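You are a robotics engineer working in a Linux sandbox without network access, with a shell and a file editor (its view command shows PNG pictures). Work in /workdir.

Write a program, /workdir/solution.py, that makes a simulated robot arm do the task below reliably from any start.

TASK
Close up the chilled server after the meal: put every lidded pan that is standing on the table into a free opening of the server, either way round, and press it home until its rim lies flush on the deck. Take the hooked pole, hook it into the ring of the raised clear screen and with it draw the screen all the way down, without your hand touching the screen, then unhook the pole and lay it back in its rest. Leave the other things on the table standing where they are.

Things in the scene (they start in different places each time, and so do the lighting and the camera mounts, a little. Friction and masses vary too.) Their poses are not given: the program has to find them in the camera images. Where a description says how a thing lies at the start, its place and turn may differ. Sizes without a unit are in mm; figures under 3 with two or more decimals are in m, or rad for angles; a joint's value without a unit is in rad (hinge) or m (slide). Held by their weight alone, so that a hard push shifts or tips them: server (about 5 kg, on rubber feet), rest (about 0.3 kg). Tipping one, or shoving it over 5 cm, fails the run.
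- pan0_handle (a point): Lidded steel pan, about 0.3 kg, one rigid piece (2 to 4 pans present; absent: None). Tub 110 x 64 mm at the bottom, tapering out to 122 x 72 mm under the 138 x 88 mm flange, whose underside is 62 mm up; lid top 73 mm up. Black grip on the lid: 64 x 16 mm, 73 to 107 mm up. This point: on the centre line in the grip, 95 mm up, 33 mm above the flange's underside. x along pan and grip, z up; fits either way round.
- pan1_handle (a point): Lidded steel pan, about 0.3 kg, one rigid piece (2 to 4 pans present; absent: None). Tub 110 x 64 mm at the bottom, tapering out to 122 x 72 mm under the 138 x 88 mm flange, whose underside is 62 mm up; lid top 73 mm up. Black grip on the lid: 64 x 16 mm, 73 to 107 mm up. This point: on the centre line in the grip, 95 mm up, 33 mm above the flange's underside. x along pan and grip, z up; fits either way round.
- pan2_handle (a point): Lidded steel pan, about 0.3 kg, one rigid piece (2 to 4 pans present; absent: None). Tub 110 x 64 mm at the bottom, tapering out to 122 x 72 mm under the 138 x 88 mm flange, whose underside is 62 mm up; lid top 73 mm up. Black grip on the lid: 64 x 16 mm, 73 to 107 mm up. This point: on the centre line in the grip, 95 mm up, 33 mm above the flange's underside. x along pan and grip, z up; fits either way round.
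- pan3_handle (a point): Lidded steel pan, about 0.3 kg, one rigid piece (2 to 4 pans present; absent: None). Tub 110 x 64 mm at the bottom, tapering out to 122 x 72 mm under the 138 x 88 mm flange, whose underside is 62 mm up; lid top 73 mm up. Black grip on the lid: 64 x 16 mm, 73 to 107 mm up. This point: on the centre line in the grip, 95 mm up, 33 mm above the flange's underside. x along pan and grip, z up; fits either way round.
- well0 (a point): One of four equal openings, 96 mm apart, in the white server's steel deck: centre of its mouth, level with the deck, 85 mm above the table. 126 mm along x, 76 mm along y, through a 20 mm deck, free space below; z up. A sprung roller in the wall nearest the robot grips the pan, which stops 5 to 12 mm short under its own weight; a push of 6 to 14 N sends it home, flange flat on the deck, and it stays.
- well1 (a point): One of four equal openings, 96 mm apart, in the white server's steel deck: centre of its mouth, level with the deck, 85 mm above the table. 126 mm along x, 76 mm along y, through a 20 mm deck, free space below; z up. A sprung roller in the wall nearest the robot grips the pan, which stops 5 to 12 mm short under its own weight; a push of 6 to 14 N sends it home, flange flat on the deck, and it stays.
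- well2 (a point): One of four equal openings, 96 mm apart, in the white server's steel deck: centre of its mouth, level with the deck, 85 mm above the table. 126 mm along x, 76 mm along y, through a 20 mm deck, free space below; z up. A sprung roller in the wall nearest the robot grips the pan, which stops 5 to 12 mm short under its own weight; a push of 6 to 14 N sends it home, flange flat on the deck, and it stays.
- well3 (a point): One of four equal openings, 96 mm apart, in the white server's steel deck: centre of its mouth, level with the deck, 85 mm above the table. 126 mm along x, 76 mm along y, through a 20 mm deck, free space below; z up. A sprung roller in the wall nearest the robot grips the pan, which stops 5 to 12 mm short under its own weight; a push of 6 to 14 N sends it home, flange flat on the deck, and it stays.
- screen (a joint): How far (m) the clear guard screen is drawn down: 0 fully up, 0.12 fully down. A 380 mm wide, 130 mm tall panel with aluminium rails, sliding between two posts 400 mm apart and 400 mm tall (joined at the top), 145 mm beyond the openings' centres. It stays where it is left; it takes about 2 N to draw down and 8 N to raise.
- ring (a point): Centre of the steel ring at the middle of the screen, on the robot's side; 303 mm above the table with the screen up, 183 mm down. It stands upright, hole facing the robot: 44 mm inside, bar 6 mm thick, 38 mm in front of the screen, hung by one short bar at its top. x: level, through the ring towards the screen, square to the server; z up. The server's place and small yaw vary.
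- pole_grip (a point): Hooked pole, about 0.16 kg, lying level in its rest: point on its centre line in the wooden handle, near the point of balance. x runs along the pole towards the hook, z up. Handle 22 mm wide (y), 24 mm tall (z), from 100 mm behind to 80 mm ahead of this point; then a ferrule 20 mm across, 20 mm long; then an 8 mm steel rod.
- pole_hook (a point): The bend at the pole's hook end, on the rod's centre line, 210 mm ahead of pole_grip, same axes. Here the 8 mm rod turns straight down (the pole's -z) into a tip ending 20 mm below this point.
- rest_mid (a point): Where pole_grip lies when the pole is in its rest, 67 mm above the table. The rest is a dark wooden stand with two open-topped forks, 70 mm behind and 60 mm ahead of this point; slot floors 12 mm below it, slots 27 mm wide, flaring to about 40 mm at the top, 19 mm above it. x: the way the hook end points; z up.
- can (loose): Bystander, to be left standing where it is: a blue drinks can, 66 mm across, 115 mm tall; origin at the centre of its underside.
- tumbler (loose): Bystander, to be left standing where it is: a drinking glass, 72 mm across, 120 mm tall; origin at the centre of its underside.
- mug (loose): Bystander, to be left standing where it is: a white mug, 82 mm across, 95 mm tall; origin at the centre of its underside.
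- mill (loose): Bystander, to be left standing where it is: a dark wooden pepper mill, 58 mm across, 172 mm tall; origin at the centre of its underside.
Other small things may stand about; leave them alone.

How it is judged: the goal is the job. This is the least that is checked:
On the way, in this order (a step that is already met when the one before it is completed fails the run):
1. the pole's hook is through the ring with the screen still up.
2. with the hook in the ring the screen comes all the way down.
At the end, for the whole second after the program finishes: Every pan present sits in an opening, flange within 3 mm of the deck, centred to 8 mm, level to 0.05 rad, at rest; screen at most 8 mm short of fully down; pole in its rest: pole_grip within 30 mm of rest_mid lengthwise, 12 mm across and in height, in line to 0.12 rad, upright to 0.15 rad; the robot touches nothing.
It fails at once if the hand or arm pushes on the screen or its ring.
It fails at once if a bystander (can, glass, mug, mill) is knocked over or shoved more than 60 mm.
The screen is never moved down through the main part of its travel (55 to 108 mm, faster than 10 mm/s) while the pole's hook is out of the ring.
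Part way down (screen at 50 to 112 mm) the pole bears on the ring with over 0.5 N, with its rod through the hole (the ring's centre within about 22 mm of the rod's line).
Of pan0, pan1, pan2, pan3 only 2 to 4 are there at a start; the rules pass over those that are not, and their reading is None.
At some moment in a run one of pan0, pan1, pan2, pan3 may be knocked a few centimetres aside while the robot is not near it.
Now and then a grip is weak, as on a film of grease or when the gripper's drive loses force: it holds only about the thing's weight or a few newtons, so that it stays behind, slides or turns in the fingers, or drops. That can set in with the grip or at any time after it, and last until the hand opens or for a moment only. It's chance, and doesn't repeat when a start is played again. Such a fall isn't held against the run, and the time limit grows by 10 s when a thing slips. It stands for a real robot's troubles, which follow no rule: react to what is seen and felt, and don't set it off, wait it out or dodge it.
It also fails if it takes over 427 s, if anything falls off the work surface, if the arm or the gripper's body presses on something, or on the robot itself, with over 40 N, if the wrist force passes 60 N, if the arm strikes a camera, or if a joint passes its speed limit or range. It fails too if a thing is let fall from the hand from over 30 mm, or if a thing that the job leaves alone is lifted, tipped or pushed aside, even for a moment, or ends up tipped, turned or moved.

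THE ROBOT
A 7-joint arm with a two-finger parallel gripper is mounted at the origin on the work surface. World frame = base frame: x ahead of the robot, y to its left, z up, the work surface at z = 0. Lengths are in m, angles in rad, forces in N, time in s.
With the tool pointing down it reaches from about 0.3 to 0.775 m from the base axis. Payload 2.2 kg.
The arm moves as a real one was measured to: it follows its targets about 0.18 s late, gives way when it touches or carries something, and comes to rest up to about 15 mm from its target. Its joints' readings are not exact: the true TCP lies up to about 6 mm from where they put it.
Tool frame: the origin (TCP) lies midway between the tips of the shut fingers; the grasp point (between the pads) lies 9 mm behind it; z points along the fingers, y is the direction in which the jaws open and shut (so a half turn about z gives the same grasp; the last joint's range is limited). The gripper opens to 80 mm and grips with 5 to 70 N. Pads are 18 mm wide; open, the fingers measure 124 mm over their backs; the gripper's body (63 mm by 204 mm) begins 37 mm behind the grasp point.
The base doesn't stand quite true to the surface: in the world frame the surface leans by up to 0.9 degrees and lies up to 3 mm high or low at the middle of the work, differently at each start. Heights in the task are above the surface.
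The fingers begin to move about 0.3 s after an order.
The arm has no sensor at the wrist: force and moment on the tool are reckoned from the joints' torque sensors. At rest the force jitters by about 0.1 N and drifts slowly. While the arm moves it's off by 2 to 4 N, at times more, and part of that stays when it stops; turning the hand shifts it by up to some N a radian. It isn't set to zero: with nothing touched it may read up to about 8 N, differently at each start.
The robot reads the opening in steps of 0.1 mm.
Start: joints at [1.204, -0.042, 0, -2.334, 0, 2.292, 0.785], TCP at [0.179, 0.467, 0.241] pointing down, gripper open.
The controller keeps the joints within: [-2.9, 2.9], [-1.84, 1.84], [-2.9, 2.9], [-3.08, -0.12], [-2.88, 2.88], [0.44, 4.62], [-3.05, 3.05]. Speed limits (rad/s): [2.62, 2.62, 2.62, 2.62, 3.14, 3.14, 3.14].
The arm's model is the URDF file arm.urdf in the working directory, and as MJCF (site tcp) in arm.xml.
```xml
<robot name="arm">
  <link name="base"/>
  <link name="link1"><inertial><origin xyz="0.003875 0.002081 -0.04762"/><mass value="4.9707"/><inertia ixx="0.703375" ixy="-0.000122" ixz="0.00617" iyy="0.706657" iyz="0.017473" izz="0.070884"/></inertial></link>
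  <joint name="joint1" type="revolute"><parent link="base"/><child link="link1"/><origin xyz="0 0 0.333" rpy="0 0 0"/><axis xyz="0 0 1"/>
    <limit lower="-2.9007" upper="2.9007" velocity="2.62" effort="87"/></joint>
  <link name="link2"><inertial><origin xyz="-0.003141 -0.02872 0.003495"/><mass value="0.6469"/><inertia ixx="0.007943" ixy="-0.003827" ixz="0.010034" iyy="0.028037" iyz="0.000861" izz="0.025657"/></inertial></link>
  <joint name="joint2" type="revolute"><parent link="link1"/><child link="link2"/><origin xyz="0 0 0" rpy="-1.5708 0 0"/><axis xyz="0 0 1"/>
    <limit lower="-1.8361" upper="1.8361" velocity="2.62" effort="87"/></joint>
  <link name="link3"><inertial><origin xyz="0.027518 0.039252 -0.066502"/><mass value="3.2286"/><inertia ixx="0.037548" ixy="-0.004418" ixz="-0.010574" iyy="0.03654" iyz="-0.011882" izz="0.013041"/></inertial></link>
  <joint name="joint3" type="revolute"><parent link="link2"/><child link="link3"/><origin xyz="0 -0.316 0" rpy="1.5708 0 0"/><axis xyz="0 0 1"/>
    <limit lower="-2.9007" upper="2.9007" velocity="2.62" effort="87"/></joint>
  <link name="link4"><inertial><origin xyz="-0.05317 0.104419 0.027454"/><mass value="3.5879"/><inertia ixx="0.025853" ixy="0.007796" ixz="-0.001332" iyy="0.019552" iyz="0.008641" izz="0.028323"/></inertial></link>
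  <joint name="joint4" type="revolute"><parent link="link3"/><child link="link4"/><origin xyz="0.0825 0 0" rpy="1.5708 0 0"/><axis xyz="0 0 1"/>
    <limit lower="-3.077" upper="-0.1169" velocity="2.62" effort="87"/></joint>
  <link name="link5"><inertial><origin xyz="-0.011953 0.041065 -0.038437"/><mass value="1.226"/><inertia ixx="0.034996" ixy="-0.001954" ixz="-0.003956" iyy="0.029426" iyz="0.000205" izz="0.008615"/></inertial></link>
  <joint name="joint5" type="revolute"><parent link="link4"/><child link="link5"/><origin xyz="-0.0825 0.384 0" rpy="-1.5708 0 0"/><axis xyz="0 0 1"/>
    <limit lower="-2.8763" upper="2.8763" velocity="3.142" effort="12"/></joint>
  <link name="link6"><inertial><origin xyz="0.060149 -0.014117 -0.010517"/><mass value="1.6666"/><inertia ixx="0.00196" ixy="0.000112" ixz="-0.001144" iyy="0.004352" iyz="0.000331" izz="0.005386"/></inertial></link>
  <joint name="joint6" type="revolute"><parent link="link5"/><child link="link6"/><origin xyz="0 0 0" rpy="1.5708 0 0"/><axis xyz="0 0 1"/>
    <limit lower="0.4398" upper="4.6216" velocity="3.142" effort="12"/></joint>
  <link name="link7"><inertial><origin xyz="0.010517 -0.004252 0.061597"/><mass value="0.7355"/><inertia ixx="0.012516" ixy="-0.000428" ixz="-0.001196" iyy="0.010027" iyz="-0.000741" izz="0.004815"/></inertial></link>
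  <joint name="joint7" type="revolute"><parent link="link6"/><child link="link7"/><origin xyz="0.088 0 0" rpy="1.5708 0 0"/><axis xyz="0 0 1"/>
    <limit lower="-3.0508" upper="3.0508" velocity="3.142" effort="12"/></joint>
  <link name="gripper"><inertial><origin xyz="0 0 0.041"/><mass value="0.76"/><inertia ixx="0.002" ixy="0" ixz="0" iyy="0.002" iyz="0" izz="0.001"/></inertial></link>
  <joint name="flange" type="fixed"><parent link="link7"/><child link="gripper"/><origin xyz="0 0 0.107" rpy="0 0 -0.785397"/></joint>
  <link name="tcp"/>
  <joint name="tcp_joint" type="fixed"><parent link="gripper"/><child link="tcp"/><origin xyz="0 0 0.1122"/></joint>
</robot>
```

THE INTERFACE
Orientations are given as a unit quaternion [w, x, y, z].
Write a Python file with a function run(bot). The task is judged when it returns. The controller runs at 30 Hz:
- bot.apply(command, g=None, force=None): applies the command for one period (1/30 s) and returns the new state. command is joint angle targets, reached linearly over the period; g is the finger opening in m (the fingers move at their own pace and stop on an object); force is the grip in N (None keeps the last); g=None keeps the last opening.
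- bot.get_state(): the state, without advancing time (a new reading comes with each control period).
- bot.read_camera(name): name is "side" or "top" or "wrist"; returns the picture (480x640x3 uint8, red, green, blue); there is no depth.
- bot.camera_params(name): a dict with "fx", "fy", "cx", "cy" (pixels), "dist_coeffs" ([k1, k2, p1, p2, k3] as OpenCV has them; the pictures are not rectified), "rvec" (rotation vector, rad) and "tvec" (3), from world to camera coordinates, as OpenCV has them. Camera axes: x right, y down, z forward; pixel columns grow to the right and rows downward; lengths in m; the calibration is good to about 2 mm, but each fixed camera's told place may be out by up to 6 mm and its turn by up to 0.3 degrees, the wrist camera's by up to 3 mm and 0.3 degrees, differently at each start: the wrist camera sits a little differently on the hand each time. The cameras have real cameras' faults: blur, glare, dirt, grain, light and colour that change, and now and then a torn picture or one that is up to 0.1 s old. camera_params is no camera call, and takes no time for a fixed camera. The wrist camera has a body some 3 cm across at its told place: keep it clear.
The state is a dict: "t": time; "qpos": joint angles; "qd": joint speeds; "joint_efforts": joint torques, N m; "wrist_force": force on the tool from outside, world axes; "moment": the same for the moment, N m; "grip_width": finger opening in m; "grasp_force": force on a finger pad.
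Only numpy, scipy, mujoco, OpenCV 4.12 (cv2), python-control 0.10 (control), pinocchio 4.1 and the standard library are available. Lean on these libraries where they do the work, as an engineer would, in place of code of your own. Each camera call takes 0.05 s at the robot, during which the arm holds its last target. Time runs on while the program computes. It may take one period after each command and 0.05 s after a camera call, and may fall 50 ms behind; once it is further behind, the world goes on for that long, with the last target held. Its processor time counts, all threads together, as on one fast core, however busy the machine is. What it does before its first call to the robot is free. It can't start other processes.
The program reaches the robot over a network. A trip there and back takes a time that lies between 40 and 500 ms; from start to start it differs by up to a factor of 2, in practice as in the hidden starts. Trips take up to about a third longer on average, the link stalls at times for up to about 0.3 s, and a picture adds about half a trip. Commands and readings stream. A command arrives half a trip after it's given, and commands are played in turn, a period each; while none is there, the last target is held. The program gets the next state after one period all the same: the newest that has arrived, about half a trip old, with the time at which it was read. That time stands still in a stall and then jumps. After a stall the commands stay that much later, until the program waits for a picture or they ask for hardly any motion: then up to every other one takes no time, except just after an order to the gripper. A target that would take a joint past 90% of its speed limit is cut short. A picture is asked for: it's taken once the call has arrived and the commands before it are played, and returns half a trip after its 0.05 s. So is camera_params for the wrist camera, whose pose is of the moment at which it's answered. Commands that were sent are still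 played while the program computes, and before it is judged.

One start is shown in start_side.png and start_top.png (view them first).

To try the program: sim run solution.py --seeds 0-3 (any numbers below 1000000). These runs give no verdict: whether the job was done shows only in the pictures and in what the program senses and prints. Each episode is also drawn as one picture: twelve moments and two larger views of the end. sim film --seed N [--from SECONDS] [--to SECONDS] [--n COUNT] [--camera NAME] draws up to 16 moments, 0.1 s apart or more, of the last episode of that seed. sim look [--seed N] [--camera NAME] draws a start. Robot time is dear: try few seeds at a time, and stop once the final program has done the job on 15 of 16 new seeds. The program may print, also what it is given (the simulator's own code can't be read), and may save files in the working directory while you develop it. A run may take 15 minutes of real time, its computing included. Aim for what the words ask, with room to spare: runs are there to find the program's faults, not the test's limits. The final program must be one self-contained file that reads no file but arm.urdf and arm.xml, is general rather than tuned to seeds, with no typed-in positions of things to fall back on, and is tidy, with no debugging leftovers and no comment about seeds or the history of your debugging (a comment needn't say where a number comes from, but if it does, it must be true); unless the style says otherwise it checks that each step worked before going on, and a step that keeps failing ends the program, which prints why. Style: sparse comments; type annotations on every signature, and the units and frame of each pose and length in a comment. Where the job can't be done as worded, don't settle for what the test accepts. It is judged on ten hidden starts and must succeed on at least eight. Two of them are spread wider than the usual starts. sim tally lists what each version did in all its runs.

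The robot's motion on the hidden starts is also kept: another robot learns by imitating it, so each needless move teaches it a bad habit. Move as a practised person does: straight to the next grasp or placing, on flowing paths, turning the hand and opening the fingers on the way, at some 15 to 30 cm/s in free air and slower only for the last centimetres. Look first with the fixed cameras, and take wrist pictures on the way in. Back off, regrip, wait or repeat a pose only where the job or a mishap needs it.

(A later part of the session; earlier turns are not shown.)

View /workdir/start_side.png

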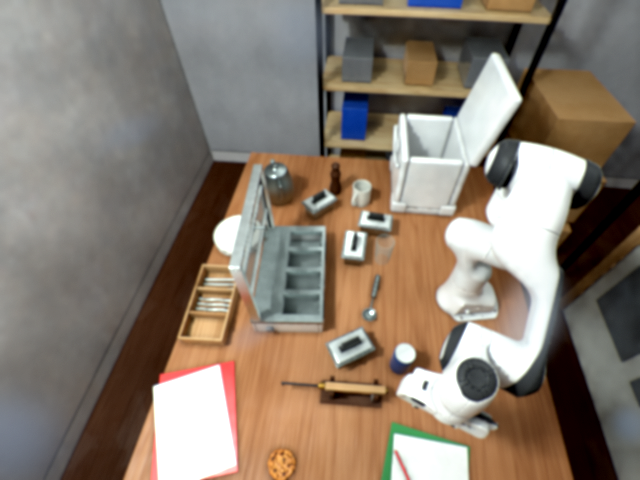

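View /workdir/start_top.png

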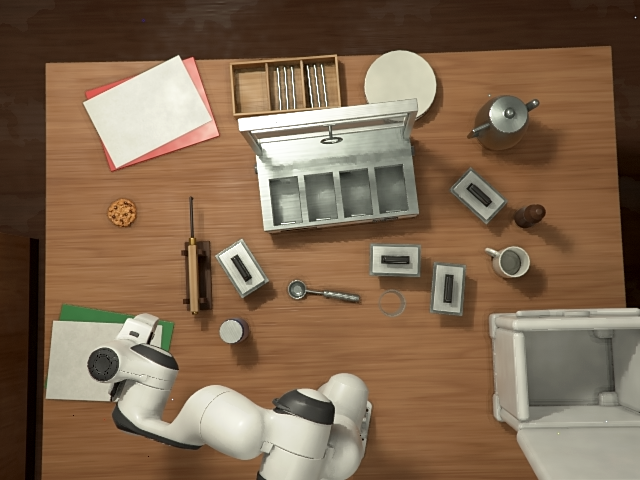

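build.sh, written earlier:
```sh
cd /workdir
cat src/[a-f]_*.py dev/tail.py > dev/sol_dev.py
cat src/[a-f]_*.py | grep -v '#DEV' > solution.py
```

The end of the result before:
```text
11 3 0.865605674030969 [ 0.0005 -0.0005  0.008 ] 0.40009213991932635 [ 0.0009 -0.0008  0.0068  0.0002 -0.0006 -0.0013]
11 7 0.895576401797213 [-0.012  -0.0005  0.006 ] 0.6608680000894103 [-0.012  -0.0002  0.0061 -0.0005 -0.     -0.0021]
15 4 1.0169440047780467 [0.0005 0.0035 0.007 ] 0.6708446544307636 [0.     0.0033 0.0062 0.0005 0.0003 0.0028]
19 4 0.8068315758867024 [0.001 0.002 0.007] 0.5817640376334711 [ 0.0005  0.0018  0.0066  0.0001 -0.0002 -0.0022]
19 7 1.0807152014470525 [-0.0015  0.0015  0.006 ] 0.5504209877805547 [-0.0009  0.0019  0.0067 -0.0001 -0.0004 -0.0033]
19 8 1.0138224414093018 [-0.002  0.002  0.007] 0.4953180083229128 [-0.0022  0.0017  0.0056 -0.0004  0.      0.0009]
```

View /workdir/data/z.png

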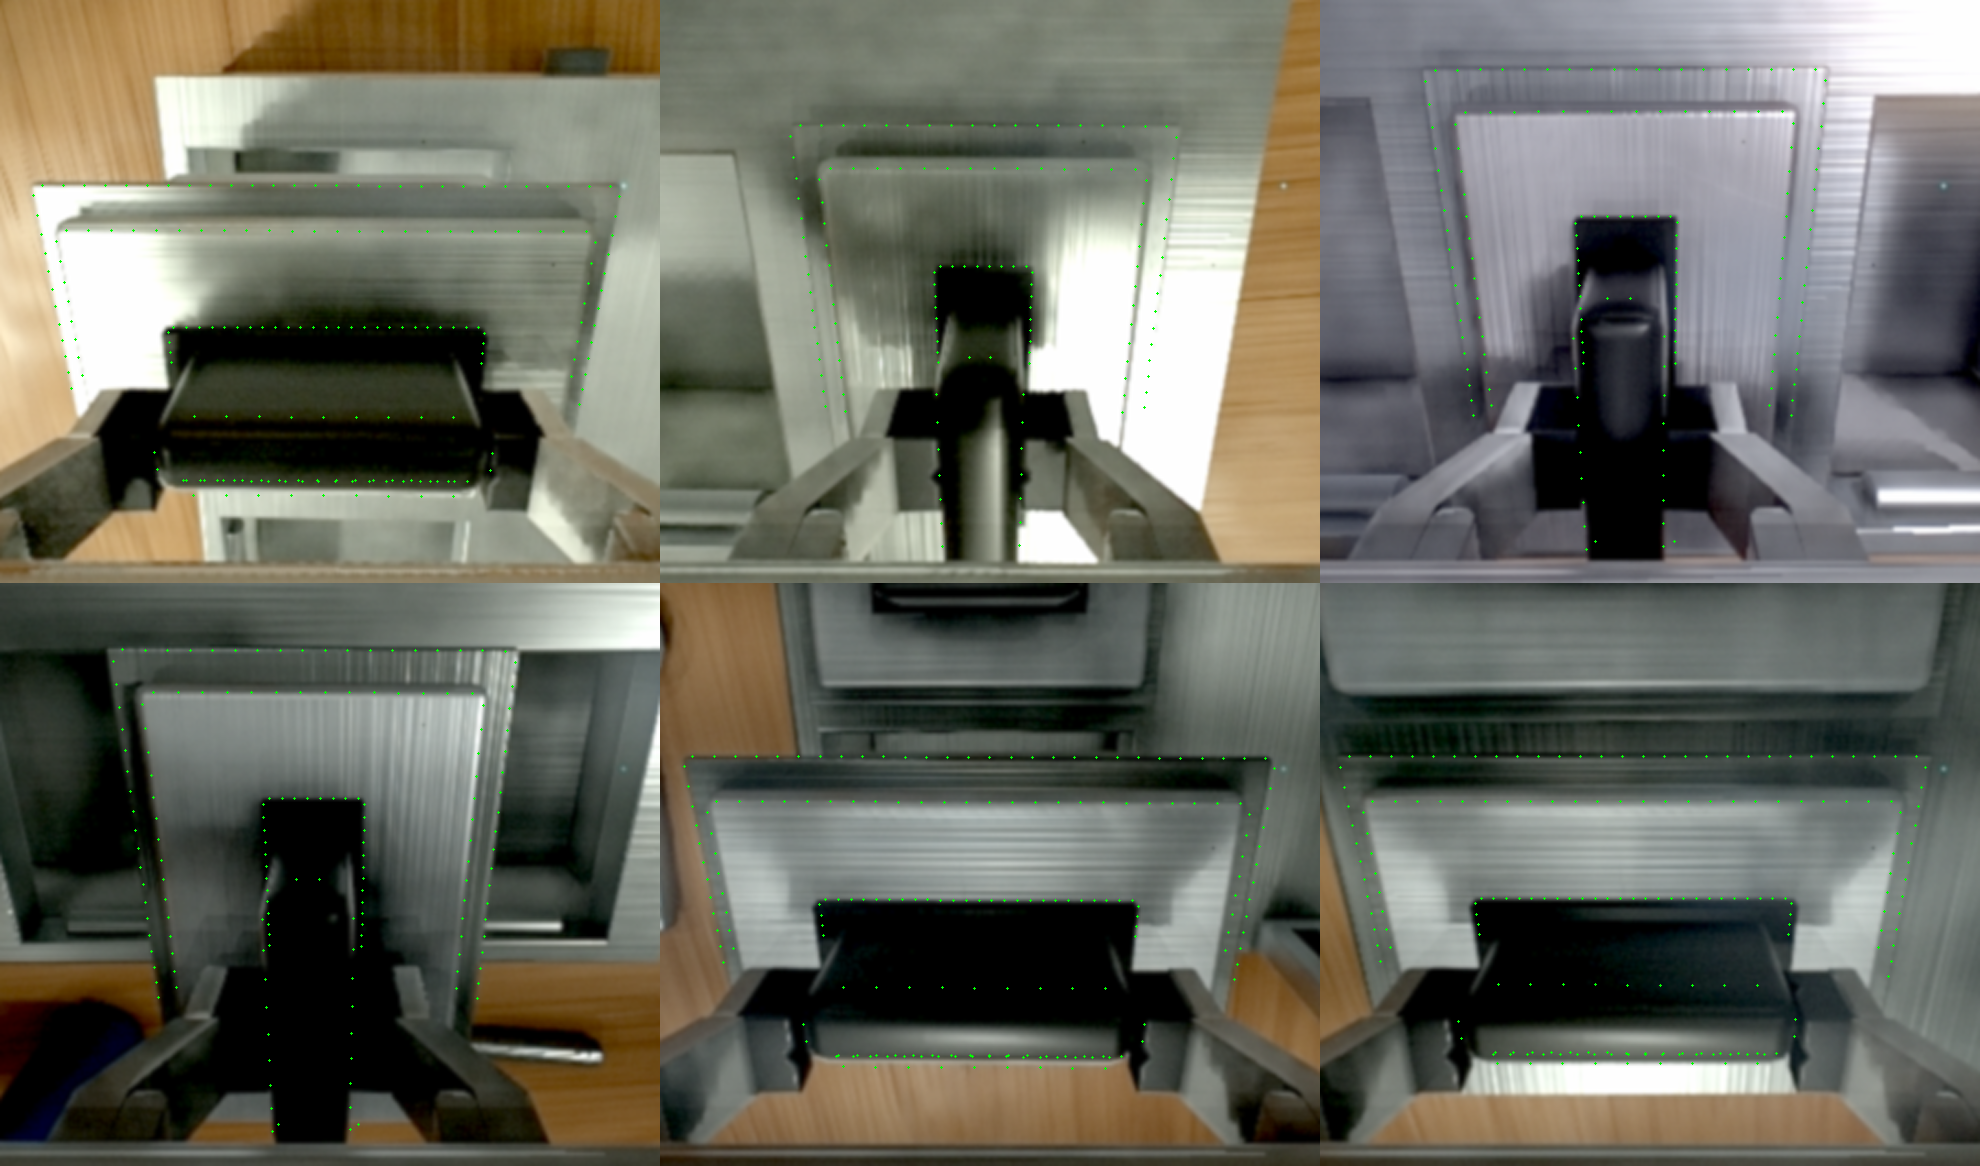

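```bash
cd /workdir && ls . src dev data && wc -l src/* && cat src/a_head.py src/b_models.py src/c_vision.py
```

```bash
cd /workdir && cat src/d_arm.py src/e_scene.py
```

```bash
cd /workdir && head -c 29000 src/f_task.py
```

```bash
cd /workdir && tail -c +29001 src/f_task.py; cat build.sh go.sh dev/tail.py dev/theld.py dev/t5.py dev/rep.py dev/lib.py dev/show.py
```

```text
.:
arm.urdf
arm.xml
build.sh
data
dev
go.sh
pics
solution.py
src
start_side.png
start_top.png

data:
cap_1799221124427101765.pkl
cap_1799221124743337572.pkl
cap_1799221124859545535.pkl
cap_1799221126117191244.pkl
cap_1799222226891399939.pkl
cap_1799222226959422697.pkl
cap_1799222227002031238.pkl
cap_1799222227042650207.pkl
cap_1799222231801845411.pkl
cap_1799222231961054205.pkl
cap_1799222232028070383.pkl
cap_1799222232076735138.pkl
cap_1799222238095685353.pkl
cap_1799222238107538481.pkl
cap_1799222238350096735.pkl
cap_1799222238481720189.pkl
cap_1799222244822457674.pkl
cap_1799222244943025640.pkl
cap_1799222245144814355.pkl
cap_1799222245336911002.pkl
cap_1799222251205253069.pkl
cap_1799222251256239866.pkl
cap_1799222252104401433.pkl
cap_1799222252104993803.pkl
cap_1799222257484717031.pkl
cap_1799222257503304514.pkl
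cap_1799222258627491308.pkl
cap_1799222258684871599.pkl
cap_1799222264462726972.pkl
cap_1799222264463442722.pkl
cap_1799222265287716912.pkl
cap_1799222265348073915.pkl
cap_1799222271090197732.pkl
cap_1799222271105796153.pkl
cap_1799222271990435836.pkl
cap_1799222272188685808.pkl
cap_1799222277545010949.pkl
cap_1799222277692919695.pkl
cap_1799222278734597050.pkl
cap_1799222278775547119.pkl
caplog.txt
ex0.pkl
last.txt
m0.png
m1.png
m2.png
mill.pkl
obs.pkl
pairs.pkl
res.pkl
run_1799223124509287575.pkl
run_1799223195251446783.pkl
s0.pkl
s11.pkl
s15.pkl
s19.pkl
s8.pkl
side_0.png
side_1.png
side_10.png
side_11.png
side_2.png
side_3.png
side_4.png
side_5.png
side_6.png
side_7.png
side_8.png
side_9.png
top_0.png
top_1.png
top_10.png
top_100.png
top_101.png
top_102.png
top_103.png
top_104.png
top_105.png
top_106.png
top_107.png
top_108.png
top_109.png
top_11.png
top_110.png
top_111.png
top_112.png
top_113.png
top_114.png
top_115.png
top_116.png
top_117.png
top_118.png
top_119.png
top_12.png
top_13.png
top_14.png
top_15.png
top_16.png
top_17.png
top_18.png
top_19.png
top_2.png
top_20.png
top_21.png
top_22.png
top_23.png
top_24.png
top_25.png
top_26.png
top_27.png
top_28.png
top_29.png
top_3.png
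top_30.png
top_31.png
top_32.png
top_33.png
top_34.png
top_35.png
top_36.png
top_37.png
top_38.png
top_39.png
top_4.png
top_40.png
top_41.png
top_42.png
top_43.png
top_44.png
top_45.png
top_46.png
top_47.png
top_48.png
top_49.png
top_5.png
top_50.png
top_51.png
top_52.png
top_53.png
top_54.png
top_55.png
top_56.png
top_57.png
top_58.png
top_59.png
top_6.png
top_60.png
top_61.png
top_62.png
top_63.png
top_64.png
top_65.png
top_66.png
top_67.png
top_68.png
top_69.png
top_7.png
top_70.png
top_71.png
top_72.png
top_73.png
top_74.png
top_75.png
top_76.png
top_77.png
top_78.png
top_79.png
top_8.png
top_80.png
top_81.png
top_82.png
top_83.png
top_84.png
top_85.png
top_86.png
top_87.png
top_88.png
top_89.png
top_9.png
top_90.png
top_91.png
top_92.png
top_93.png
top_94.png
top_95.png
top_96.png
top_97.png
top_98.png
top_99.png
tops.pkl
z.png
z2.png

dev:
cal2.py
cal3.py
cal4.py
calpole.py
cap.py
com.py
com_tail.py
explore.py
ident.py
ident2.py
lib.py
meas.py
meas2.py
meas3.py
mkcal.py
mom.py
plot.py
plotdyn.py
rect.py
rep.py
show.py
sol_dev.py
stats.py
t5.py
tail.py
theld.py
tik.py
tmask.py
tmill.py
tmill2.py
tobs.py
tobs2.py
tp.py
tpan.py
tscene.py
ttop.py
zoom.py
zoom2.py

src:
a_head.py
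b_models.py
c_vision.py
d_arm.py
e_scene.py
f_task.py
   93 src/a_head.py
  103 src/b_models.py
  177 src/c_vision.py
  244 src/d_arm.py
  110 src/e_scene.py
  597 src/f_task.py
 1324 total
"""Close up the chilled server: seat the pans, then draw the screen down with the hooked pole.

Lengths are in m, angles in rad, forces in N, times in s. A pose is a 4x4 matrix, in the
world (robot base) frame unless its comment names another frame.
"""
from collections import deque
from collections.abc import Callable, Iterable, Sequence
from dataclasses import dataclass, field
from functools import cached_property
from itertools import product
from typing import Any

import cv2
import mujoco
import numpy as np
from numpy.linalg import inv, norm
from scipy.interpolate import make_interp_spline
from scipy.optimize import linear_sum_assignment
from scipy.spatial.transform import Rotation

Array = np.ndarray
Vec = Sequence[float] | Array
Box = tuple[Array, Array]  # pose of the centre; half sizes, m

cv2.setNumThreads(1)


# ---------------------------------------------------------------- geometry

def pose(xyz: Vec = (0, 0, 0), yaw: float = 0.0, pitch: float = 0.0, roll: float = 0.0) -> Array:
    """xyz in m; turns in rad about z, then the new y, then the new x."""
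    out = np.eye(4)
    out[:3, :3] = Rotation.from_euler("ZYX", [yaw, pitch, roll]).as_matrix()
    out[:3, 3] = xyz
    return out


def shifted(xyz: Vec) -> Array:
    """Pose of a shift (m) without a turn."""
    out = np.eye(4)
    out[:3, 3] = xyz
    return out


def nudge(step: Vec) -> Array:
    """Pose of a shift (m) and a rotation vector (rad)."""
    out = np.eye(4)
    out[:3, :3] = cv2.Rodrigues(np.array(step[3:], float))[0]
    out[:3, 3] = step[:3]
    return out


def offset(a: Array, b: Array) -> Array:
    """Shift (m) and rotation vector (rad) from pose a to pose b, in a's frame."""
    rel = inv(a) @ b
    return np.r_[rel[:3, 3], Rotation.from_matrix(rel[:3, :3]).as_rotvec()]


def carry(frame: Array, points: Array) -> Array:
    """Points (m) given in a frame, expressed in that frame's parent."""
    return points @ frame[:3, :3].T + frame[:3, 3]


def raised(frame: Array, height: float) -> Array:
    """The pose moved up the world's z by height, m."""
    out = frame.copy()
    out[2, 3] += height
    return out


def spread(reach: float, step: float) -> list[float]:
    """Multiples of step within +-reach, nearest to zero first."""
    count = round(reach / step)
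    return sorted((step * i for i in range(-count, count + 1)), key=abs)


def yaw_of(frame: Array) -> float:
    return float(np.arctan2(frame[1, 0], frame[0, 0]))


def tilt_of(frame: Array) -> float:
    return float(np.arccos(np.clip(frame[2, 2], -1, 1)))


def box(x: Vec, y: Vec, z: Vec) -> Box:
    """Box from its (low, high) limits in m."""
    limits = np.array([x, y, z], float)
    return pose(limits.mean(1)), np.abs(np.diff(limits)[:, 0]) / 2


def placed(frame: Array, boxes: Iterable[Box]) -> list[Box]:
    return [(frame @ centre, half) for centre, half in boxes]


# ---------------------------------------------------------------- the things

def line(a: Vec, b: Vec, radius: float = 0.0, step: float = 0.005) -> Array:
    """Outline samples from a to b (m). Columns: point, direction, signed radius of a rounded edge, dark to the left."""
    a, b = np.array(a, float), np.array(b, float)
    n = max(2, round(norm(b - a) / step))
    points = a + ((np.arange(n) + 0.5) / n)[:, None] * (b - a)
    return np.c_[points, np.tile(np.r_[(b - a) / norm(b - a), radius, 0], (n, 1))]


def rectangle(x: float, y: float, centre: Vec, radius: float = 0.0, step: float = 0.005) -> Array:
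    """Outline of a level rectangle with half sizes x and y, m."""
    corners = np.array([[x, y, 0], [-x, y, 0], [-x, -y, 0], [x, -y, 0]]) + centre
    return np.vstack([line(corners[i - 1], corners[i], -radius, step) for i in range(4)])


def rod(a: Vec, b: Vec, radius: float, step: float = 0.005) -> Array:
    """Both silhouettes of a round bar, m."""
    return np.vstack([line(a, b, side * radius, step) for side in (-1, 1)])


def circle(radius: float, z: float, n: int = 24, rounding: float = 0.0) -> Array:
    """Outline of a level circle, m."""
    a = np.arange(n) * 2 * np.pi / n
    return np.c_[radius * np.cos(a), radius * np.sin(a), np.full(n, z), -np.sin(a), np.cos(a), np.zeros(n),
                 np.full(n, rounding), np.zeros(n)]


def dots(xs: Vec, ys: Vec, z: float, tone: float) -> Array:
    """A grid of spots (m) that look lighter (tone > 0) or darker than their surroundings."""
    return np.array([(x, y, z, tone / (len(xs) * len(ys))) for x in xs for y in ys])


@dataclass
class Model:
    """A thing in its own frame, m."""
    edges: Array  # outline for the precise fit
    solids: list[Box]  # parts that hide some of the outline
    sketch: Array  # level edges for the search from above
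    tones: Array = field(default_factory=lambda: np.empty((0, 4)))  # light and dark spots for that search


# Server frame: on the deck, midway between the openings, x towards the screen, z up.
DECK_HEIGHT = 0.085
WELL_Y = (-0.144, -0.048, 0.048, 0.144)
MOUTHS = [rectangle(0.064, 0.0392, (0, y, 0), step=0.008) for y in WELL_Y]
DECK_RIM = rectangle(0.1193, 0.2107, (0.0448, 0, 0), step=0.008)
POSTS = [box((0.129, 0.161), (side * 0.192, side * 0.212), (0, 0.33)) for side in (-1, 1)]
SERVER = Model(
    np.vstack([*MOUTHS, DECK_RIM]), POSTS,
    np.vstack([np.vstack(MOUTHS)[::3], DECK_RIM[DECK_RIM[:, 0] < 0.12][::2],
               rectangle(0.015, 0.210, (0.145, 0, 0.32), step=0.03)]))
CABINET = box((-0.074, 0.165), (-0.21, 0.21), (-DECK_HEIGHT, 0))

# Screen frame: the centre of the ring, axes as the server's.
RING_UP = np.array([0.107, 0, 0.218])  # server frame, screen fully up
TRAVEL = 0.120
RING = np.vstack([circle(0.0245, 0, 36, side * 0.003) for side in (-1, 1)])[:, [2, 0, 1, 5, 3, 4, 6, 7]]
SCREEN = np.vstack([RING] + [line((x, -0.17, z), (x, 0.17, z), step=0.008)
                             for x, z in ((0.033, -0.095), (0.033, -0.083), (0.043, -0.083))])

# Pan frame: the handle point, x along the grip, z up.
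PAN_HEIGHT = 0.095
PAN_SEAT = 0.033  # handle point above the deck when home
PAN_WEIGHT = 2.9  # N
PAN_BODY = [box((-0.069, 0.069), (-0.044, 0.044), (-0.033, -0.022)), box((-0.058, 0.058), (-0.034, 0.034), (-0.095, -0.033)),
            box((-0.032, 0.032), (-0.008, 0.008), (-0.022, 0.012))]
BLACK_PLATE = rectangle(0.038, 0.0113, (0, 0, -0.0228), step=0.003) + np.eye(8)[7]
PAN = Model(
    np.vstack([rectangle(0.069, 0.044, (0, 0, -0.0313)), rectangle(0.0608, 0.0356, (0, 0, -0.023)), BLACK_PLATE,
               rectangle(0.028, 0.004, (0, 0, 0.007), 0.004, step=0.006)]),
    [box((-0.060, 0.060), (-0.035, 0.035), (-0.031, -0.0243)), box((-0.031, 0.031), (-0.0075, 0.0075), (-0.022, 0.003))],
    np.vstack([rectangle(0.069, 0.044, (0, 0, -0.027), step=0.016), rectangle(0.034, 0.010, (0, 0, -0.005), step=0.012)]),
    np.vstack([dots((-0.024, -0.012, 0, 0.012, 0.024), (0,), -0.005, -0.5),
               dots((-0.03, 0, 0.03), (-0.025, 0.025), -0.027, 0.25), dots((-0.051, 0.051), (-0.02, 0, 0.02), -0.027, 0.25)]))

# Pole frame: the grip point, x towards the hook, z up.
POLE_HEIGHT = 0.067
POLE_WEIGHT = 1.6  # N
HOOK = 0.210
POLE_BODY = [box((-0.105, 0.100), (-0.011, 0.011), (-0.012, 0.012)), box((0.100, HOOK), (-0.004, 0.004), (-0.004, 0.004)),
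             box((HOOK - 0.004, HOOK + 0.004), (-0.004, 0.004), (-0.024, 0.004))]
POLE_STEPS = np.vstack([line((0.0752, -0.007, 0.009), (0.0752, 0.007, 0.009), -0.003, step=0.001),
                        line((0.0997, -0.004, 0.0095), (0.0997, 0.004, 0.0095), step=0.0005)])  # ends of handle and ferrule
POLE = Model(
    np.vstack([rod((0.103, 0, 0), (HOOK, 0, 0), 0.004, 0.003), rod((0.082, 0, 0), (0.098, 0, 0), 0.010, 0.002),
               rectangle(0.0862, 0.008, (-0.011, 0, 0.009), 0.003, step=0.004),
               POLE_STEPS, line((HOOK, -0.0005, 0), (HOOK, 0.0005, 0), -0.0039, step=0.0001)]),
    [],
    np.vstack([rectangle(0.090, 0.011, (-0.010, 0, 0.005), step=0.011)]
              + [line((0.104, y, 0.005), (HOOK, y, 0.005), step=0.012) for y in (-0.005, 0.005)]),
    np.vstack([dots(np.linspace(0.11, 0.205, 9), (0,), 0.005, -0.5), dots(np.linspace(-0.09, 0.09, 10), (0,), 0.005, 0.5)]))

# The two bystanders tall enough to meet the gripper's body; frames at the centre of the underside.
MILL_PROFILE = ((0.045, 0.024), (0.075, 0.024), (0.100, 0.026), (0.125, 0.020), (0.148, 0.021))  # height, radius
MILL = Model(
    np.empty((0, 8)), [], np.vstack([circle(0.029, 0.010), circle(0.026, 0.095), circle(0.021, 0.145)]),
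    np.vstack([dots((-0.012, 0.012), (-0.012, 0.012), z, -0.17) for z in (0.010, 0.095, 0.145)]
              + [np.c_[circle(0.045, 0.095, 12)[:, :3], np.full(12, 0.5 / 12)]]))
CAN = Model(np.empty((0, 8)), [], np.vstack([circle(0.030, 0.115), circle(0.033, 0.105)]),
            dots((-0.015, 0, 0.015), (-0.015, 0, 0.015), 0.115, 0.3))
CLUTTER_TOP = 0.120  # every other loose thing is at most this tall

# ---------------------------------------------------------------- vision

class View:
    """An undistorted picture, with the pose of the camera that took it."""

    def __init__(self, image: Array, params: dict[str, Any], camera: Array | None = None) -> None:
        self.lens = np.array([[params["fx"], 0, params["cx"]], [0, params["fy"], params["cy"]], [0, 0, 1]])
        if np.any(params["dist_coeffs"]):
            image = cv2.undistort(image, self.lens, np.asarray(params["dist_coeffs"], float))
        self.image = cv2.GaussianBlur(image.astype(np.float32), (0, 0), 0.7)
        self.camera = camera_pose(params) if camera is None else camera
        self.eye = self.camera[:3, 3]
        self.matrix = self.lens @ inv(self.camera)[:3]
        self.hand: list[Box] = []  # parts of the robot that block this view
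        self.noise = 0.5 + float(np.median(np.abs(cv2.Laplacian(self.image[::2, ::2, 1], -1)))) / 4

    def project(self, points: Array) -> Array:
        """Pixels of world points (m)."""
        h = points @ self.matrix[:, :3].T + self.matrix[:, 3]
        return h[..., :2] / np.maximum(h[..., 2:], 1e-3)

    def sample(self, pixels: Array) -> Array:
        return cv2.remap(self.image, pixels.astype(np.float32), None, cv2.INTER_LINEAR,
                         borderMode=cv2.BORDER_REPLICATE)

    def sees(self, points: Array, blockers: Iterable[Box] = ()) -> Array:
        """Which world points (m) are in the picture and hidden by no box."""
        pixels = self.project(points)
        seen = np.all((pixels > 4) & (pixels < np.array(self.image.shape[1::-1]) - 5), axis=1)
        for centre, half in (*self.hand, *blockers):
            back = inv(centre)
            eye = carry(back, self.eye)
            ray = carry(back, points) - eye + 1e-12
            a, b = (-half - eye) / ray, (half - eye) / ray
            enter, leave = np.minimum(a, b).max(1), np.maximum(a, b).min(1)
            seen &= (enter > leave) | (enter > 0.995) | (leave < 0)
        return seen

    def outline(self, edges: Array, frames: Array) -> tuple[Array, Array, Array]:
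        """World points (m), pixels and unit pixel directions of an outline at one or more poses."""
        turn = np.swapaxes(frames[..., :3, :3], -1, -2)
        points, tangents = edges[:, :3] @ turn + frames[..., None, :3, 3], edges[:, 3:6] @ turn
        sideways = np.cross(tangents, points - self.eye)
        points = points + edges[:, 6:7] * sideways / norm(sideways, axis=-1, keepdims=True)
        pixels = self.project(points)
        run_px = self.project(points + 1e-4 * tangents) - pixels
        return points, pixels, run_px / (norm(run_px, axis=-1, keepdims=True) + 1e-12)

    @cached_property
    def directions(self) -> Array:
        return np.dstack(cues(self.image, self.noise, 1.3)[:2])

    def match(self, edges: Array, frames: Array) -> Array:
        """How well an outline lies on the picture's edges at each of the poses; higher is better."""
        _, pixels, run_px = self.outline(edges, frames)
        found = cv2.remap(self.directions, pixels.astype(np.float32), None, cv2.INTER_LINEAR)
        u, v = run_px[..., 0], run_px[..., 1]
        scores = found[..., 0] * (v * v - u * u) - found[..., 1] * 2 * u * v
        dark = edges[:, 7] > 0
        if dark.any():
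            outer, inner = (self.sample(pixels[:, dark] + side * run_px[:, dark, ::-1] * [-1, 1]).mean(-1) + 8 for side in (2, -2))
            scores[:, dark] = 3 * np.tanh(np.log(outer / inner))
        return scores.mean(-1)

    def plan_view(self, grid: Array, shape: Vec, cell: float) -> Array:
        """The picture laid on the xy plane of pose grid: columns along x, rows along y, cell m each."""
        warp = self.matrix @ grid[:, [0, 1, 3]] @ np.diag([cell, cell, 1])
        return cv2.warpPerspective(self.image, warp, (int(shape[0]), int(shape[1])),
                                   flags=cv2.INTER_LINEAR | cv2.WARP_INVERSE_MAP, borderMode=cv2.BORDER_REPLICATE)


def camera_pose(params: dict[str, Any]) -> Array:
    return inv(nudge(np.r_[np.ravel(params["tvec"]), np.ravel(params["rvec"])]))


@dataclass
class Fit:
    pose: Array
    support: float  # share of the visible outline that lies on an edge in the picture
    count: int  # outline points that do


def fit(view: View, edges: Array, start: Array, sigma: Vec, solids: Sequence[Box] = (),
        blockers: Sequence[Box] = (), reach: float = 5.0) -> Fit:
    """Pull a thing's outline onto the picture's edges, starting at most reach pixels away.

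    sigma: how far off pose start may be along and about its own axes (m, rad).
    solids: the thing's own boxes, in its frame; blockers: other boxes, world frame.
    """
    frame, prior = start, np.diag(1 / np.square(sigma))
    shifts, along = np.arange(-8.25, 8.3, 0.5), np.array([-2.0, 0.0, 2.0])
    middles = shifts[2:-3] + 0.25
    edges = edges[view.sees(carry(start, edges[:, :3]), [*placed(start, solids), *blockers])]
    if len(edges) < 8:
        return Fit(start, 0.0, 0)
    for width in (reach, reach * 0.6, 2.0, 1.2):
        points, pixels, run_px = view.outline(edges, frame)
        normal = run_px[:, ::-1] * [-1, 1]
        across = pixels[:, None] + shifts[:, None] * normal[:, None]
        profile = np.mean([view.sample(across + k * run_px[:, None]) for k in along], axis=0)
        rise = profile[:, 3:] - profile[:, :-3]
        slope = np.where(edges[:, 7:] > 0, np.maximum(rise.mean(2), 0) * np.sqrt(3), norm(rise, axis=2))
        before, peak, after = slope[:, :-2], slope[:, 1:-1], slope[:, 2:]
        where = middles + 0.25 * (after - before) / np.maximum(2 * peak - before - after, 1e-6)
        floor = 2 * view.noise + 0.3 * slope.max(1, keepdims=True)
        strength = np.where((peak >= before) & (peak > after), peak ** 2 / (peak ** 2 + floor ** 2), 0)
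        best = np.argmax(strength * np.exp(-0.5 * (middles / width) ** 2), axis=1)[:, None]
        gap, strength = (np.take_along_axis(a, best, 1)[:, 0] for a in (where, strength))
        gap = np.where(strength > 0, gap, 99.0)
        local = carry(inv(frame), points)
        slopes = np.stack([((view.project(carry(frame @ nudge(1e-5 * axis), local)) - pixels) * normal).sum(1)
                           for axis in np.eye(6)], axis=1) / 1e-5
        drift, step = offset(start, frame), np.zeros(6)
        for scale in (width, width / 2, width / 2):
            weight = 0.25 * (1 + 2 * edges[:, 7]) * strength / (1 + ((gap - slopes @ step) / scale) ** 2) ** 2
            weighted = slopes.T * weight
            step = np.linalg.solve(weighted @ slopes + prior, weighted @ gap - prior @ drift)
        frame = frame @ nudge(step)
    on_edge = strength * (np.abs(gap - slopes @ step) < 1.2)
    return Fit(frame, float(np.average(on_edge, weights=1 + 2 * edges[:, 7])), int((on_edge > 0.4).sum()))


def cues(plan: Array, noise: float, spread: float = 0.8) -> tuple[Array, Array, Array]:
    """Two maps of edge direction (cosine and sine of the doubled angle) and one of tone, all within +-1."""
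    gx, gy = (cv2.Sobel(plan, -1, *axis, scale=1 / 8) for axis in ((1, 0), (0, 1)))
    xx, yy, xy = (cv2.GaussianBlur(cv2.transform(a, np.ones((1, 3))), (0, 0), spread)
                  for a in (gx * gx, gy * gy, gx * gy))
    scale = xx + yy + 0.5 * cv2.blur(np.sqrt(xx + yy), (25, 25)) ** 2 + 0.3 * noise ** 2
    grey = cv2.transform(plan, np.ones((1, 3)) / 3)
    relief = grey - cv2.blur(grey, (21, 21))
    return (xx - yy) / scale, 2 * xy / scale, np.tanh(relief / (cv2.blur(np.abs(relief), (31, 31)) + 2))


def search(view: View, model: Model, centre: Array, half: Vec, yaws: Vec, cell: float = 0.0025,
           count: int = 1) -> list[tuple[float, Array]]:
    """Best (score, pose) matches in the xy plane of pose centre, within +-half (m), turned by one of yaws (rad)."""
    nx, ny = (2 * int(h / cell) + 1 for h in half)
    corner = np.array([nx // 2, ny // 2])
    marks = [((x, y), round(z, 4), kind, weight / len(model.sketch)) for x, y, z, u, v in model.sketch[:, :5]
             for kind, weight in enumerate((v * v - u * u, -2 * u * v)) if abs(weight) > 0.1]
    marks += [((x, y), round(z, 4), 2, weight / 2) for x, y, z, weight in model.tones]
    spots, *terms = zip(*marks)
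    pad = int(norm(spots, axis=1).max() / cell) + 2
    layers = {}
    for z in set(terms[0]):
        grid = centre @ pose((*(-(corner + pad) * cell), z))
        layers[z] = cues(view.plan_view(grid, (nx + 2 * pad, ny + 2 * pad), cell), view.noise)
    best, turn = np.full((ny, nx), -9.0, np.float32), np.zeros((ny, nx))
    for yaw in yaws:
        spin = pose(yaw=yaw)
        c, s = float(np.cos(2 * yaw)), float(np.sin(2 * yaw))
        maps = {z: (cv2.addWeighted(a, c, b, s, 0), cv2.addWeighted(a, -s, b, c, 0), tone)
                for z, (a, b, tone) in layers.items()}
        score = np.zeros_like(best)
        for (i, j), z, kind, weight in zip(np.rint(np.array(spots) @ spin[:2, :2].T / cell).astype(int) + pad, *terms):
            cv2.scaleAdd(maps[z][kind][j:j + ny, i:i + nx], weight, score, score)
        turn[score > best] = yaw
        np.maximum(best, score, out=best)
    found = []
    for _ in range(count):
        _, top, _, (i, j) = cv2.minMaxLoc(best)
        found.append((top, centre @ pose((*((np.array([i, j]) - corner) * cell), 0), turn[j, i])))
        cv2.circle(best, (i, j), int(0.7 * pad), -9.0, -1)
    return found


def best_fit(view: View, edges: Array, guesses: Sequence[Array], sigma: Vec, solids: Sequence[Box] = (),
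             blockers: Sequence[Box] = (), tries: int = 2) -> Fit:
    """Fit from those of the guessed poses that match best; the first guess is the likeliest."""
    guesses = np.array(guesses)
    seen = edges[view.sees(carry(guesses[0], edges[:, :3]), [*placed(guesses[0], solids), *blockers])]
    if len(seen) < 8:
        return Fit(guesses[0], 0.0, 0)
    scores = view.match(seen[::1 + len(seen) // 120], guesses)
    starts = guesses[[0, *np.argsort(-scores)[:tries]]]
    return max((fit(view, edges, start, sigma, solids, blockers, 3.0) for start in starts), key=lambda f: f.support)
```

```text

# ---------------------------------------------------------------- the arm

# Hand frame: origin at the TCP, x towards the wrist camera, y across the jaws, z up the fingers.
TOOL_TO_HAND = pose(roll=np.pi)
PAD = 0.009  # grasp point above the TCP, m
FLANGE_HEIGHT = 0.1122  # above the TCP, m
PERIOD = 1 / 30
# Spring, damper and friction model of the arm's response: joint terms, terms at the flange, N m.
JOINT_SPRING, FLANGE_SPRING = np.diag([40, 30, 50, 25, 35, 25, 10]), np.diag([400] * 3 + [15] * 3)
JOINT_DAMPER, FLANGE_DAMPER = np.diag([4, 6, 5, 5, 3, 2, 1]), np.diag([37] * 3 + [2] * 3)
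FRICTION = np.array([0.65, 1.15, 0.6, 1.22, 0.8, 0.43, 0.5])
TURN_RATE = 1.3  # rad/s
JOINT_RATE = 1.9  # rad/s
FAST = 0.27  # m/s
GRIP = 70.0  # N
FINGER_DELAY = 0.3  # s


class Failure(Exception):
    """A step that cannot be completed."""


def hand_vector(hand: Array) -> Array:
    """x, y, z (m), yaw, pitch, roll (rad) of a hand pose, with the yaw unwound as the last joint needs it."""
    yaw, pitch, roll = Rotation.from_matrix(hand[:3, :3]).as_euler("ZYX")
    middle = np.arctan2(hand[1, 3], hand[0, 3]) + np.pi / 4
    return np.r_[hand[:3, 3], middle + (yaw - middle + np.pi) % (2 * np.pi) - np.pi, pitch, roll]


def track_poses(track: Array) -> Array:
    poses = np.tile(np.eye(4), (len(track), 1, 1))
    poses[:, :3, :3] = Rotation.from_euler("ZYX", track[:, 3:6]).as_matrix()
    poses[:, :3, 3] = track[:, :3]
    return poses


def make_track(start: Array, legs: Sequence[tuple[Array, float]], blend: float = 0.6) -> Array:
    """Hand vectors, one per period, through legs of (pose, speed m/s); corners are rounded over blend s."""
    points = np.array([hand_vector(hand) for hand in (start, *(hand for hand, _ in legs))])
    steps = np.diff(points, axis=0)
    spans = np.maximum(norm(steps[:, :3], axis=1) / [speed for _, speed in legs],
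                       norm(steps[:, 3:], axis=1) / TURN_RATE)
    times = np.r_[0, np.cumsum(spans + 1e-3)]
    window = np.hanning(round(blend / PERIOD) + 2)[1:-1]
    clock = np.arange(1 - len(window), times[-1] / PERIOD + len(window)) * PERIOD
    return np.stack([np.convolve(np.interp(clock, times, column), window / window.sum(), "valid")
                     for column in points.T], axis=1)


class Kinematics:
    def __init__(self) -> None:
        self.model = mujoco.MjModel.from_xml_path("arm.xml")
        self.data = mujoco.MjData(self.model)

    def hand(self, q: Array) -> Array:
        self.data.qpos[:] = q
        mujoco.mj_kinematics(self.model, self.data)
        mujoco.mj_comPos(self.model, self.data)
        tool = np.eye(4)
        tool[:3, :3], tool[:3, 3] = self.data.site_xmat[0].reshape(3, 3), self.data.site_xpos[0]
        return tool @ TOOL_TO_HAND

    def jacobian(self, point: Array) -> Array:
        """Of a world point (m) fixed to the hand, at the joint angles last given."""
        out = np.zeros((6, 7))
        mujoco.mj_jac(self.model, self.data, out[:3], out[3:], point, self.model.body("gripper").id)
        return out

    def solve(self, goal: Array, q: Array, rounds: int = 30, relax: float = 0.4) -> Array:
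        """Joint angles for a hand pose; the spare freedom untwists upper arm and forearm at rate relax."""
        for i in range(rounds):
            hand = self.hand(q)
            error = np.r_[goal[:3, 3] - hand[:3, 3], cv2.Rodrigues(goal[:3, :3] @ hand[:3, :3].T)[0].ravel()]
            jac = self.jacobian(hand[:3, 3])
            pull = -relax * q * [0, 0, 0.5, 0, 1.5, 0, 0] * (i < rounds - 2)
            step = pull + jac.T @ np.linalg.solve(jac @ jac.T + 1e-6 * np.eye(6), error - jac @ pull)
            q = q + step / max(1.0, np.abs(step).max() / 0.4)
        return q

    def margin(self, q: Array) -> float:
        """Least distance of any joint from its limit, rad."""
        return float(np.minimum(q - self.model.jnt_range[:, 0], self.model.jnt_range[:, 1] - q).min())


def hand_boxes(opening: float) -> list[Box]:
    """Gripper body, camera, wrist and fingers in the hand frame; opening in m."""
    reach = opening / 2 + 0.022
    return [box((-0.0315, 0.0315), (-0.102, 0.102), (0.046, 0.112)), box((0.053, 0.090), (-0.021, 0.015), (0.074, 0.112)),
            box((-0.048, 0.048), (-0.100, 0.048), (0.112, 0.170)), box((-0.055, 0.055), (-0.055, 0.055), (0.170, 0.300)),
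            box((-0.011, 0.011), (-reach, reach), (0, 0.046))]


def hand_in_view(opening: float) -> list[Box]:
    """The parts of the hand that the wrist camera sees, hand frame; opening in m."""
    parts = [box((-0.022, 0.022), (-0.11, 0.11), (0.051, 0.11))]
    for side in (-1, 1):
        parts += [box((-0.011, 0.011), side * (opening / 2 + np.array([-0.001, 0.016])), (-0.001, 0.022)),
                  box((-0.013, 0.013), side * (opening / 2 + np.array([0.001, 0.029])), (0.018, 0.06))]
    return parts


class Arm:
    """Plays hand tracks, leading the targets so that the soft, sticky arm ends up on them."""

    def __init__(self, bot: Any, kinematics: Kinematics) -> None:
        self.bot, self.kin = bot, kinematics
        self.state = bot.get_state()
        self.sliding = np.zeros(7)  # which way friction was last overcome, -1 to 1
        self.bias = np.zeros(7)  # learnt joint torque error, N m
        self.lift = self.lift_wanted = 0.0  # upward force fed forward at the hand, N
        self.gripper: dict[str, float] = {}  # order that goes out with the next command
        self.recent: deque[Array] = deque([self.q], maxlen=30)  # joint angles lately aimed at, rad
        self.at_rest = True  # whether the newest reading shows the end of the last move
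        self.wrist_lens = bot.camera_params("wrist")
        self.mount = inv(self.hand) @ camera_pose(self.wrist_lens)  # wrist camera, hand frame

    @property
    def q(self) -> Array:
        return np.array(self.state["qpos"])

    @property
    def hand(self) -> Array:
        """As last read."""
        return self.kin.hand(self.q)

    @property
    def start(self) -> Array:
        """Joint angles (rad) from which the next move begins."""
        return self.q if self.at_rest else self.recent[-1]

    @property
    def here(self) -> Array:
        """Hand pose from which the next move begins."""
        return self.kin.hand(self.start)

    @property
    def width(self) -> float:
        return float(self.state["grip_width"])

    @property
    def force(self) -> Array:
        """On the hand from outside, world axes, N."""
        return np.array(self.state["wrist_force"])

    def look(self, name: str = "wrist") -> View:
        image = self.bot.read_camera(name)
        self.state, self.at_rest = self.bot.get_state(), True
        if name != "wrist":
            return View(image, self.bot.camera_params(name))
        view = View(image, self.wrist_lens, self.hand @ self.mount)
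        view.hand = placed(self.hand, hand_in_view(self.width))
        return view

    def order(self, opening: float | None = None, lift: float | None = None) -> None:
        """Set the fingers' opening (m) or the upward force at the hand (N), from the next command on."""
        if opening is not None:
            self.gripper = {"g": opening, "force": GRIP}
        if lift is not None:
            self.lift_wanted = lift

    def step(self, q: Array, speed: Array, accel: Array, learn: bool) -> None:
        """One period towards joint angles q (rad), moving at speed (rad/s) and accel (rad/s2)."""
        hand = self.kin.hand(q)
        jac = self.kin.jacobian(carry(hand, np.array([0, 0, FLANGE_HEIGHT])))
        spring = JOINT_SPRING + jac.T @ FLANGE_SPRING @ jac
        self.sliding = np.clip(self.sliding + np.clip(speed * PERIOD / 4e-4, -0.6, 0.6), -1, 1)
        self.lift += np.clip(self.lift_wanted - self.lift, -3, 3)
        self.recent.append(q)
        if learn:
            gaps = np.array(self.recent) - self.q
            gap = gaps[np.argmin(norm(gaps, axis=1))]
            calm = np.exp(-norm(self.state["qd"]) / 0.35)
            self.bias = np.clip(self.bias + 1.3 * PERIOD * calm * np.clip(spring @ gap, -1, 1), -1.2, 1.2)
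        inertia = np.zeros(7)
        mujoco.mj_makeM(self.kin.model, self.kin.data)
        mujoco.mj_mulM(self.kin.model, self.kin.data, inertia, accel)
        torque = (inertia + (JOINT_DAMPER + jac.T @ FLANGE_DAMPER @ jac) @ speed + FRICTION * self.sliding
                  + self.bias + self.kin.jacobian(hand[:3, 3])[2] * self.lift)
        low, high = self.kin.model.jnt_range.T
        self.state = self.bot.apply(np.clip(q + np.linalg.solve(spring, torque), low + 0.02, high - 0.02), **self.gripper)
        self.gripper = {}

    def joint_track(self, track: Array) -> Array | None:
        """Joint angles (rad) for a hand track, or None if the arm cannot follow it."""
        joints = [self.start]
        for hand, stride in zip(track_poses(track), norm(np.diff(track, axis=0, prepend=track[:1]), axis=1)):
            joints.append(self.kin.solve(hand, joints[-1], 3, min(0.1, 8 * stride)))
        joints = np.array([*joints, joints[-1]])
        if min(map(self.kin.margin, joints)) < 0.03:
            return None
        excess = np.abs(np.diff(joints, axis=0)).max() / PERIOD / JOINT_RATE
        if excess > 1:
            slower = np.linspace(0, len(joints) - 1, int(len(joints) * excess))
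            joints = make_interp_spline(np.arange(len(joints)), joints)(slower)
        return joints

    def follow(self, track: Array, stop: Callable[[], bool] | None = None, free: float = 1.0,
               cue: tuple[float, float] | None = None) -> bool:
        """Play a hand track; False if stop() ended it early.

        free: the share of the track that is clear of contact.
        cue: when to order the fingers (s from the start, or from the end if negative) and to what opening (m).
        """
        joints = self.joint_track(track)
        if joints is None:
            raise Failure("a move is out of the arm's reach")
        speeds = np.gradient(joints, PERIOD, axis=0)
        accels = np.gradient(speeds, PERIOD, axis=0)
        self.recent.append(joints[0])
        self.at_rest = False
        for i in range(1, len(joints)):
            if cue and i == max(1, round(cue[0] / PERIOD) % len(joints)):
                self.order(opening=cue[1])
            self.step(joints[i], speeds[i], accels[i], i <= free * len(joints))
            if stop and stop():
                for share in np.linspace(1, 0, 6):
                    self.step(self.recent[-1] + share * speeds[i] * PERIOD, share * speeds[i], np.zeros(7), False)
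                self.wait(0.6)
                self.at_rest = True
                return False
        return True

    def move(self, legs: Sequence[tuple[Array, float]], blend: float = 0.6, **options: Any) -> bool:
        return self.follow(make_track(self.here, legs, blend), **options)

    def wait(self, seconds: float, until: Callable[[], bool] | None = None) -> bool:
        """Stay put for at most seconds; True as soon as until() holds."""
        for _ in range(round(seconds / PERIOD)):
            if until and until():
                return True
            self.step(self.recent[-1], np.zeros(7), np.zeros(7), False)
        return False

    def grips(self, width: float) -> bool:
        """Wait for the closing fingers; True if they stop on something width (m) wide."""
        self.wait(2.0, lambda: self.state["grasp_force"] > 1 or self.width < width - 0.004)
        self.at_rest = True
        return abs(self.width - width) < 0.004

    def release(self, opening: float) -> None:
        """Ease off and open the fingers to opening (m), giving them time to leave the thing."""
        self.order(opening, lift=0)
        self.wait(FINGER_DELAY + 0.1)

# ---------------------------------------------------------------- the scene

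HALF_TURN = np.arange(-15, 15) * np.pi / 30


def shell(boxes: Iterable[Box], step: float = 0.012) -> Array:
    """Points (m) covering the faces of boxes."""
    out = [np.empty((0, 3))]
    for centre, half in boxes:
        grid = np.stack(np.meshgrid(*(np.linspace(-h, h, 2 + int(2 * h / step)) for h in half)), -1).reshape(-1, 3)
        out.append(carry(centre, grid[(np.abs(grid) >= half - 1e-9).any(1)]))
    return np.vstack(out)


def clearance(hands: Array, boxes: Sequence[Box], points: Array, enough: float = 0.03) -> Array:
    """Distance (m, at most enough, negative inside) from boxes in the hand frame to world points, per hand pose."""
    out = np.full(len(hands), enough)
    for centre, half in boxes:
        frames = hands @ centre
        reach = np.abs(frames[:, :3, :3]) @ half + enough
        near = points[np.all((points > (frames[:, :3, 3] - reach).min(0)) & (points < (frames[:, :3, 3] + reach).max(0)), 1)]
        if len(near):
            gap = np.abs((near - frames[:, None, :3, 3]) @ frames[:, :3, :3]) - half
            out = np.minimum(out, (norm(np.maximum(gap, 0), axis=2) + np.minimum(gap.max(2), 0)).min(1))
    return out


def inside(frame: Array, limits: Box, points: Array, margin: float) -> Array:
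    """Which world points (m) lie over a box given in a frame, widened by margin (m)."""
    beyond = np.abs(carry(inv(frame @ limits[0]), points)[..., :2]) - limits[1][:2]
    return norm(np.maximum(beyond, 0), axis=-1) <= margin


def find_pans(top: View, server: Array) -> list[Array]:
    """Poses of the pans that stand on the table."""
    found = search(top, PAN, pose((0.47, 0, PAN_HEIGHT)), (0.32, 0.64), HALF_TURN, count=8)
    return [pan for score, pan in found if score > 0.86 and not inside(server, CABINET, pan[:3, 3], 0.02)]


def upright_darkness(view: View, feet: Array) -> Array:
    """How much darker than its background a mill standing at each of feet (m) would be, -1 to 1."""
    def light(points: Array) -> Array:
        return np.log(view.sample(view.project(points))[..., :2].mean(-1) + 10)

    away = (feet - view.eye) * [1, 1, 0]
    away /= norm(away, axis=-1, keepdims=True)
    across = away[..., [1, 0, 2]] * [-1, 1, 0]
    steps = []
    for height, radius in MILL_PROFILE:
        axis = feet + [0, 0, height]
        core = np.maximum(light(axis + across * radius / 2), light(axis - across * radius / 2))
        steps.append(np.minimum(*(light(axis + side * across * (radius + 0.012)) for side in (-1, 1))) - core)
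    steps.append(light(feet + [0, 0, 0.172] + 0.04 * away) - core)
    return np.tanh(np.array(steps) / 0.25).mean(0)


class Scene:
    """What the fixed cameras show. Its poses carry the top camera's error of place."""

    def __init__(self, top: View, side: View, joints: Array) -> None:
        score, self.server = search(top, SERVER, pose((0.57, 0, DECK_HEIGHT)), (0.2, 0.35), np.arange(-0.5, 0.5, 0.025))[0]
        if score < 0.5:
            raise Failure("the server is not to be seen")
        score, self.pole = search(top, POLE, pose((0.45, 0, POLE_HEIGHT)), (0.25, 0.62), np.arange(-0.9, 0.9, 0.03))[0]
        if score < 0.9:
            raise Failure("the pole is not to be seen")
        self.pans = find_pans(top, self.server)
        self.can = search(top, CAN, pose((0.42, 0, 0)), (0.33, 0.62), [0])[0][1]
        self.mill = self.find_mill(top, side)
        self.bulk = self.find_bulk(top, joints)

    def taken(self, points: Array, margin: float) -> Array:
        """Which world points (m) lie within margin (m) of the footprint of the server, a pan, the pole or the can."""
        known = [(self.server, CABINET), (self.pole, box((-0.11, HOOK), (-0.03, 0.03), (0, 0))),
                 (self.can, box((-0.03, 0.03), (-0.03, 0.03), (0, 0))), *((pan, PAN_BODY[0]) for pan in self.pans)]
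        return np.any([inside(frame, limits, points, margin) for frame, limits in known], axis=0)

    def find_mill(self, top: View, side: View) -> Array:
        """Round from above, and dark and upright from the side, which a shadow is not."""
        scores, places = map(np.array, zip(*search(top, MILL, pose((0.45, 0, 0)), (0.3, 0.65), [0], count=60)))
        feet = places[:, None, :3, 3]
        slack = np.array([(0.006 * i, 0.008 * j, 0) for i, j in product(range(-2, 3), repeat=2)])
        scores = 2 * scores + upright_darkness(side, feet + slack).max(1) + upright_darkness(top, feet + slack / 3).max(1) / 2
        return places[np.argmax(scores - 9 * self.taken(feet[:, 0], 0.038))]

    def find_bulk(self, top: View, joints: Array) -> Array:
        """World points (m) round large things that are not wood-coloured, taken to be tall. joints: the arm's, m."""
        cell = 0.005
        xs, ys = np.meshgrid(np.arange(0.05, 0.9, cell), np.arange(-0.7, 0.65, cell))
        plan = np.dstack([xs, ys, np.full_like(xs, 0.12)])
        pixels = top.project(plan)
        colour = cv2.GaussianBlur(top.sample(pixels), (0, 0), 0.8) + 8
        red = np.log(colour[..., 0] / colour[..., 2])
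        grey = (np.median(red) - red) / (np.median(red) - np.percentile(red, 8))
        mask = (grey > 0.55) & ~self.taken(plan, 0.02) & ~inside(self.server, box((0.1, 0.3), (-0.27, 0.27), (0, 0)), plan, 0)
        for joint in top.project(joints):
            mask &= norm(pixels - joint, axis=2) > 0.17 * top.lens[0, 0] / top.eye[2]
        depth = cv2.distanceTransform(mask.astype(np.uint8), cv2.DIST_L2, 3) * cell
        mask &= cv2.distanceTransform((depth < 0.046).astype(np.uint8), cv2.DIST_L2, 3) * cell < 0.115
        sharp = grey - cv2.erode(grey, np.ones((5, 5))) > 0.3
        rim = plan[mask & sharp][::2]
        rays = (rim - top.eye) / (rim[:, 2:] - top.eye[2])
        return np.vstack([rim + rays * (min(z, 0.2) - 0.12) + [0, 0, max(z - 0.2, 0)] for z in np.arange(0.13, 0.32, 0.03)])

    def loose_points(self) -> Array:
        """Surface points (m) of the can's and the mill's upper parts."""
        can = [circle(r, z)[:, :3] for r, z in ((0.033, 0.08), (0.033, 0.098), (0.033, 0.115), (0.017, 0.115))]
        mill = [circle(r, z, 16)[:, :3] for r, z in ((0.029, 0.08), (0.029, 0.105), (0.027, 0.13), (0.026, 0.15), (0.02, 0.172))]
        return np.vstack([carry(self.can, np.vstack(can)), carry(self.mill, np.vstack(mill))])
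```

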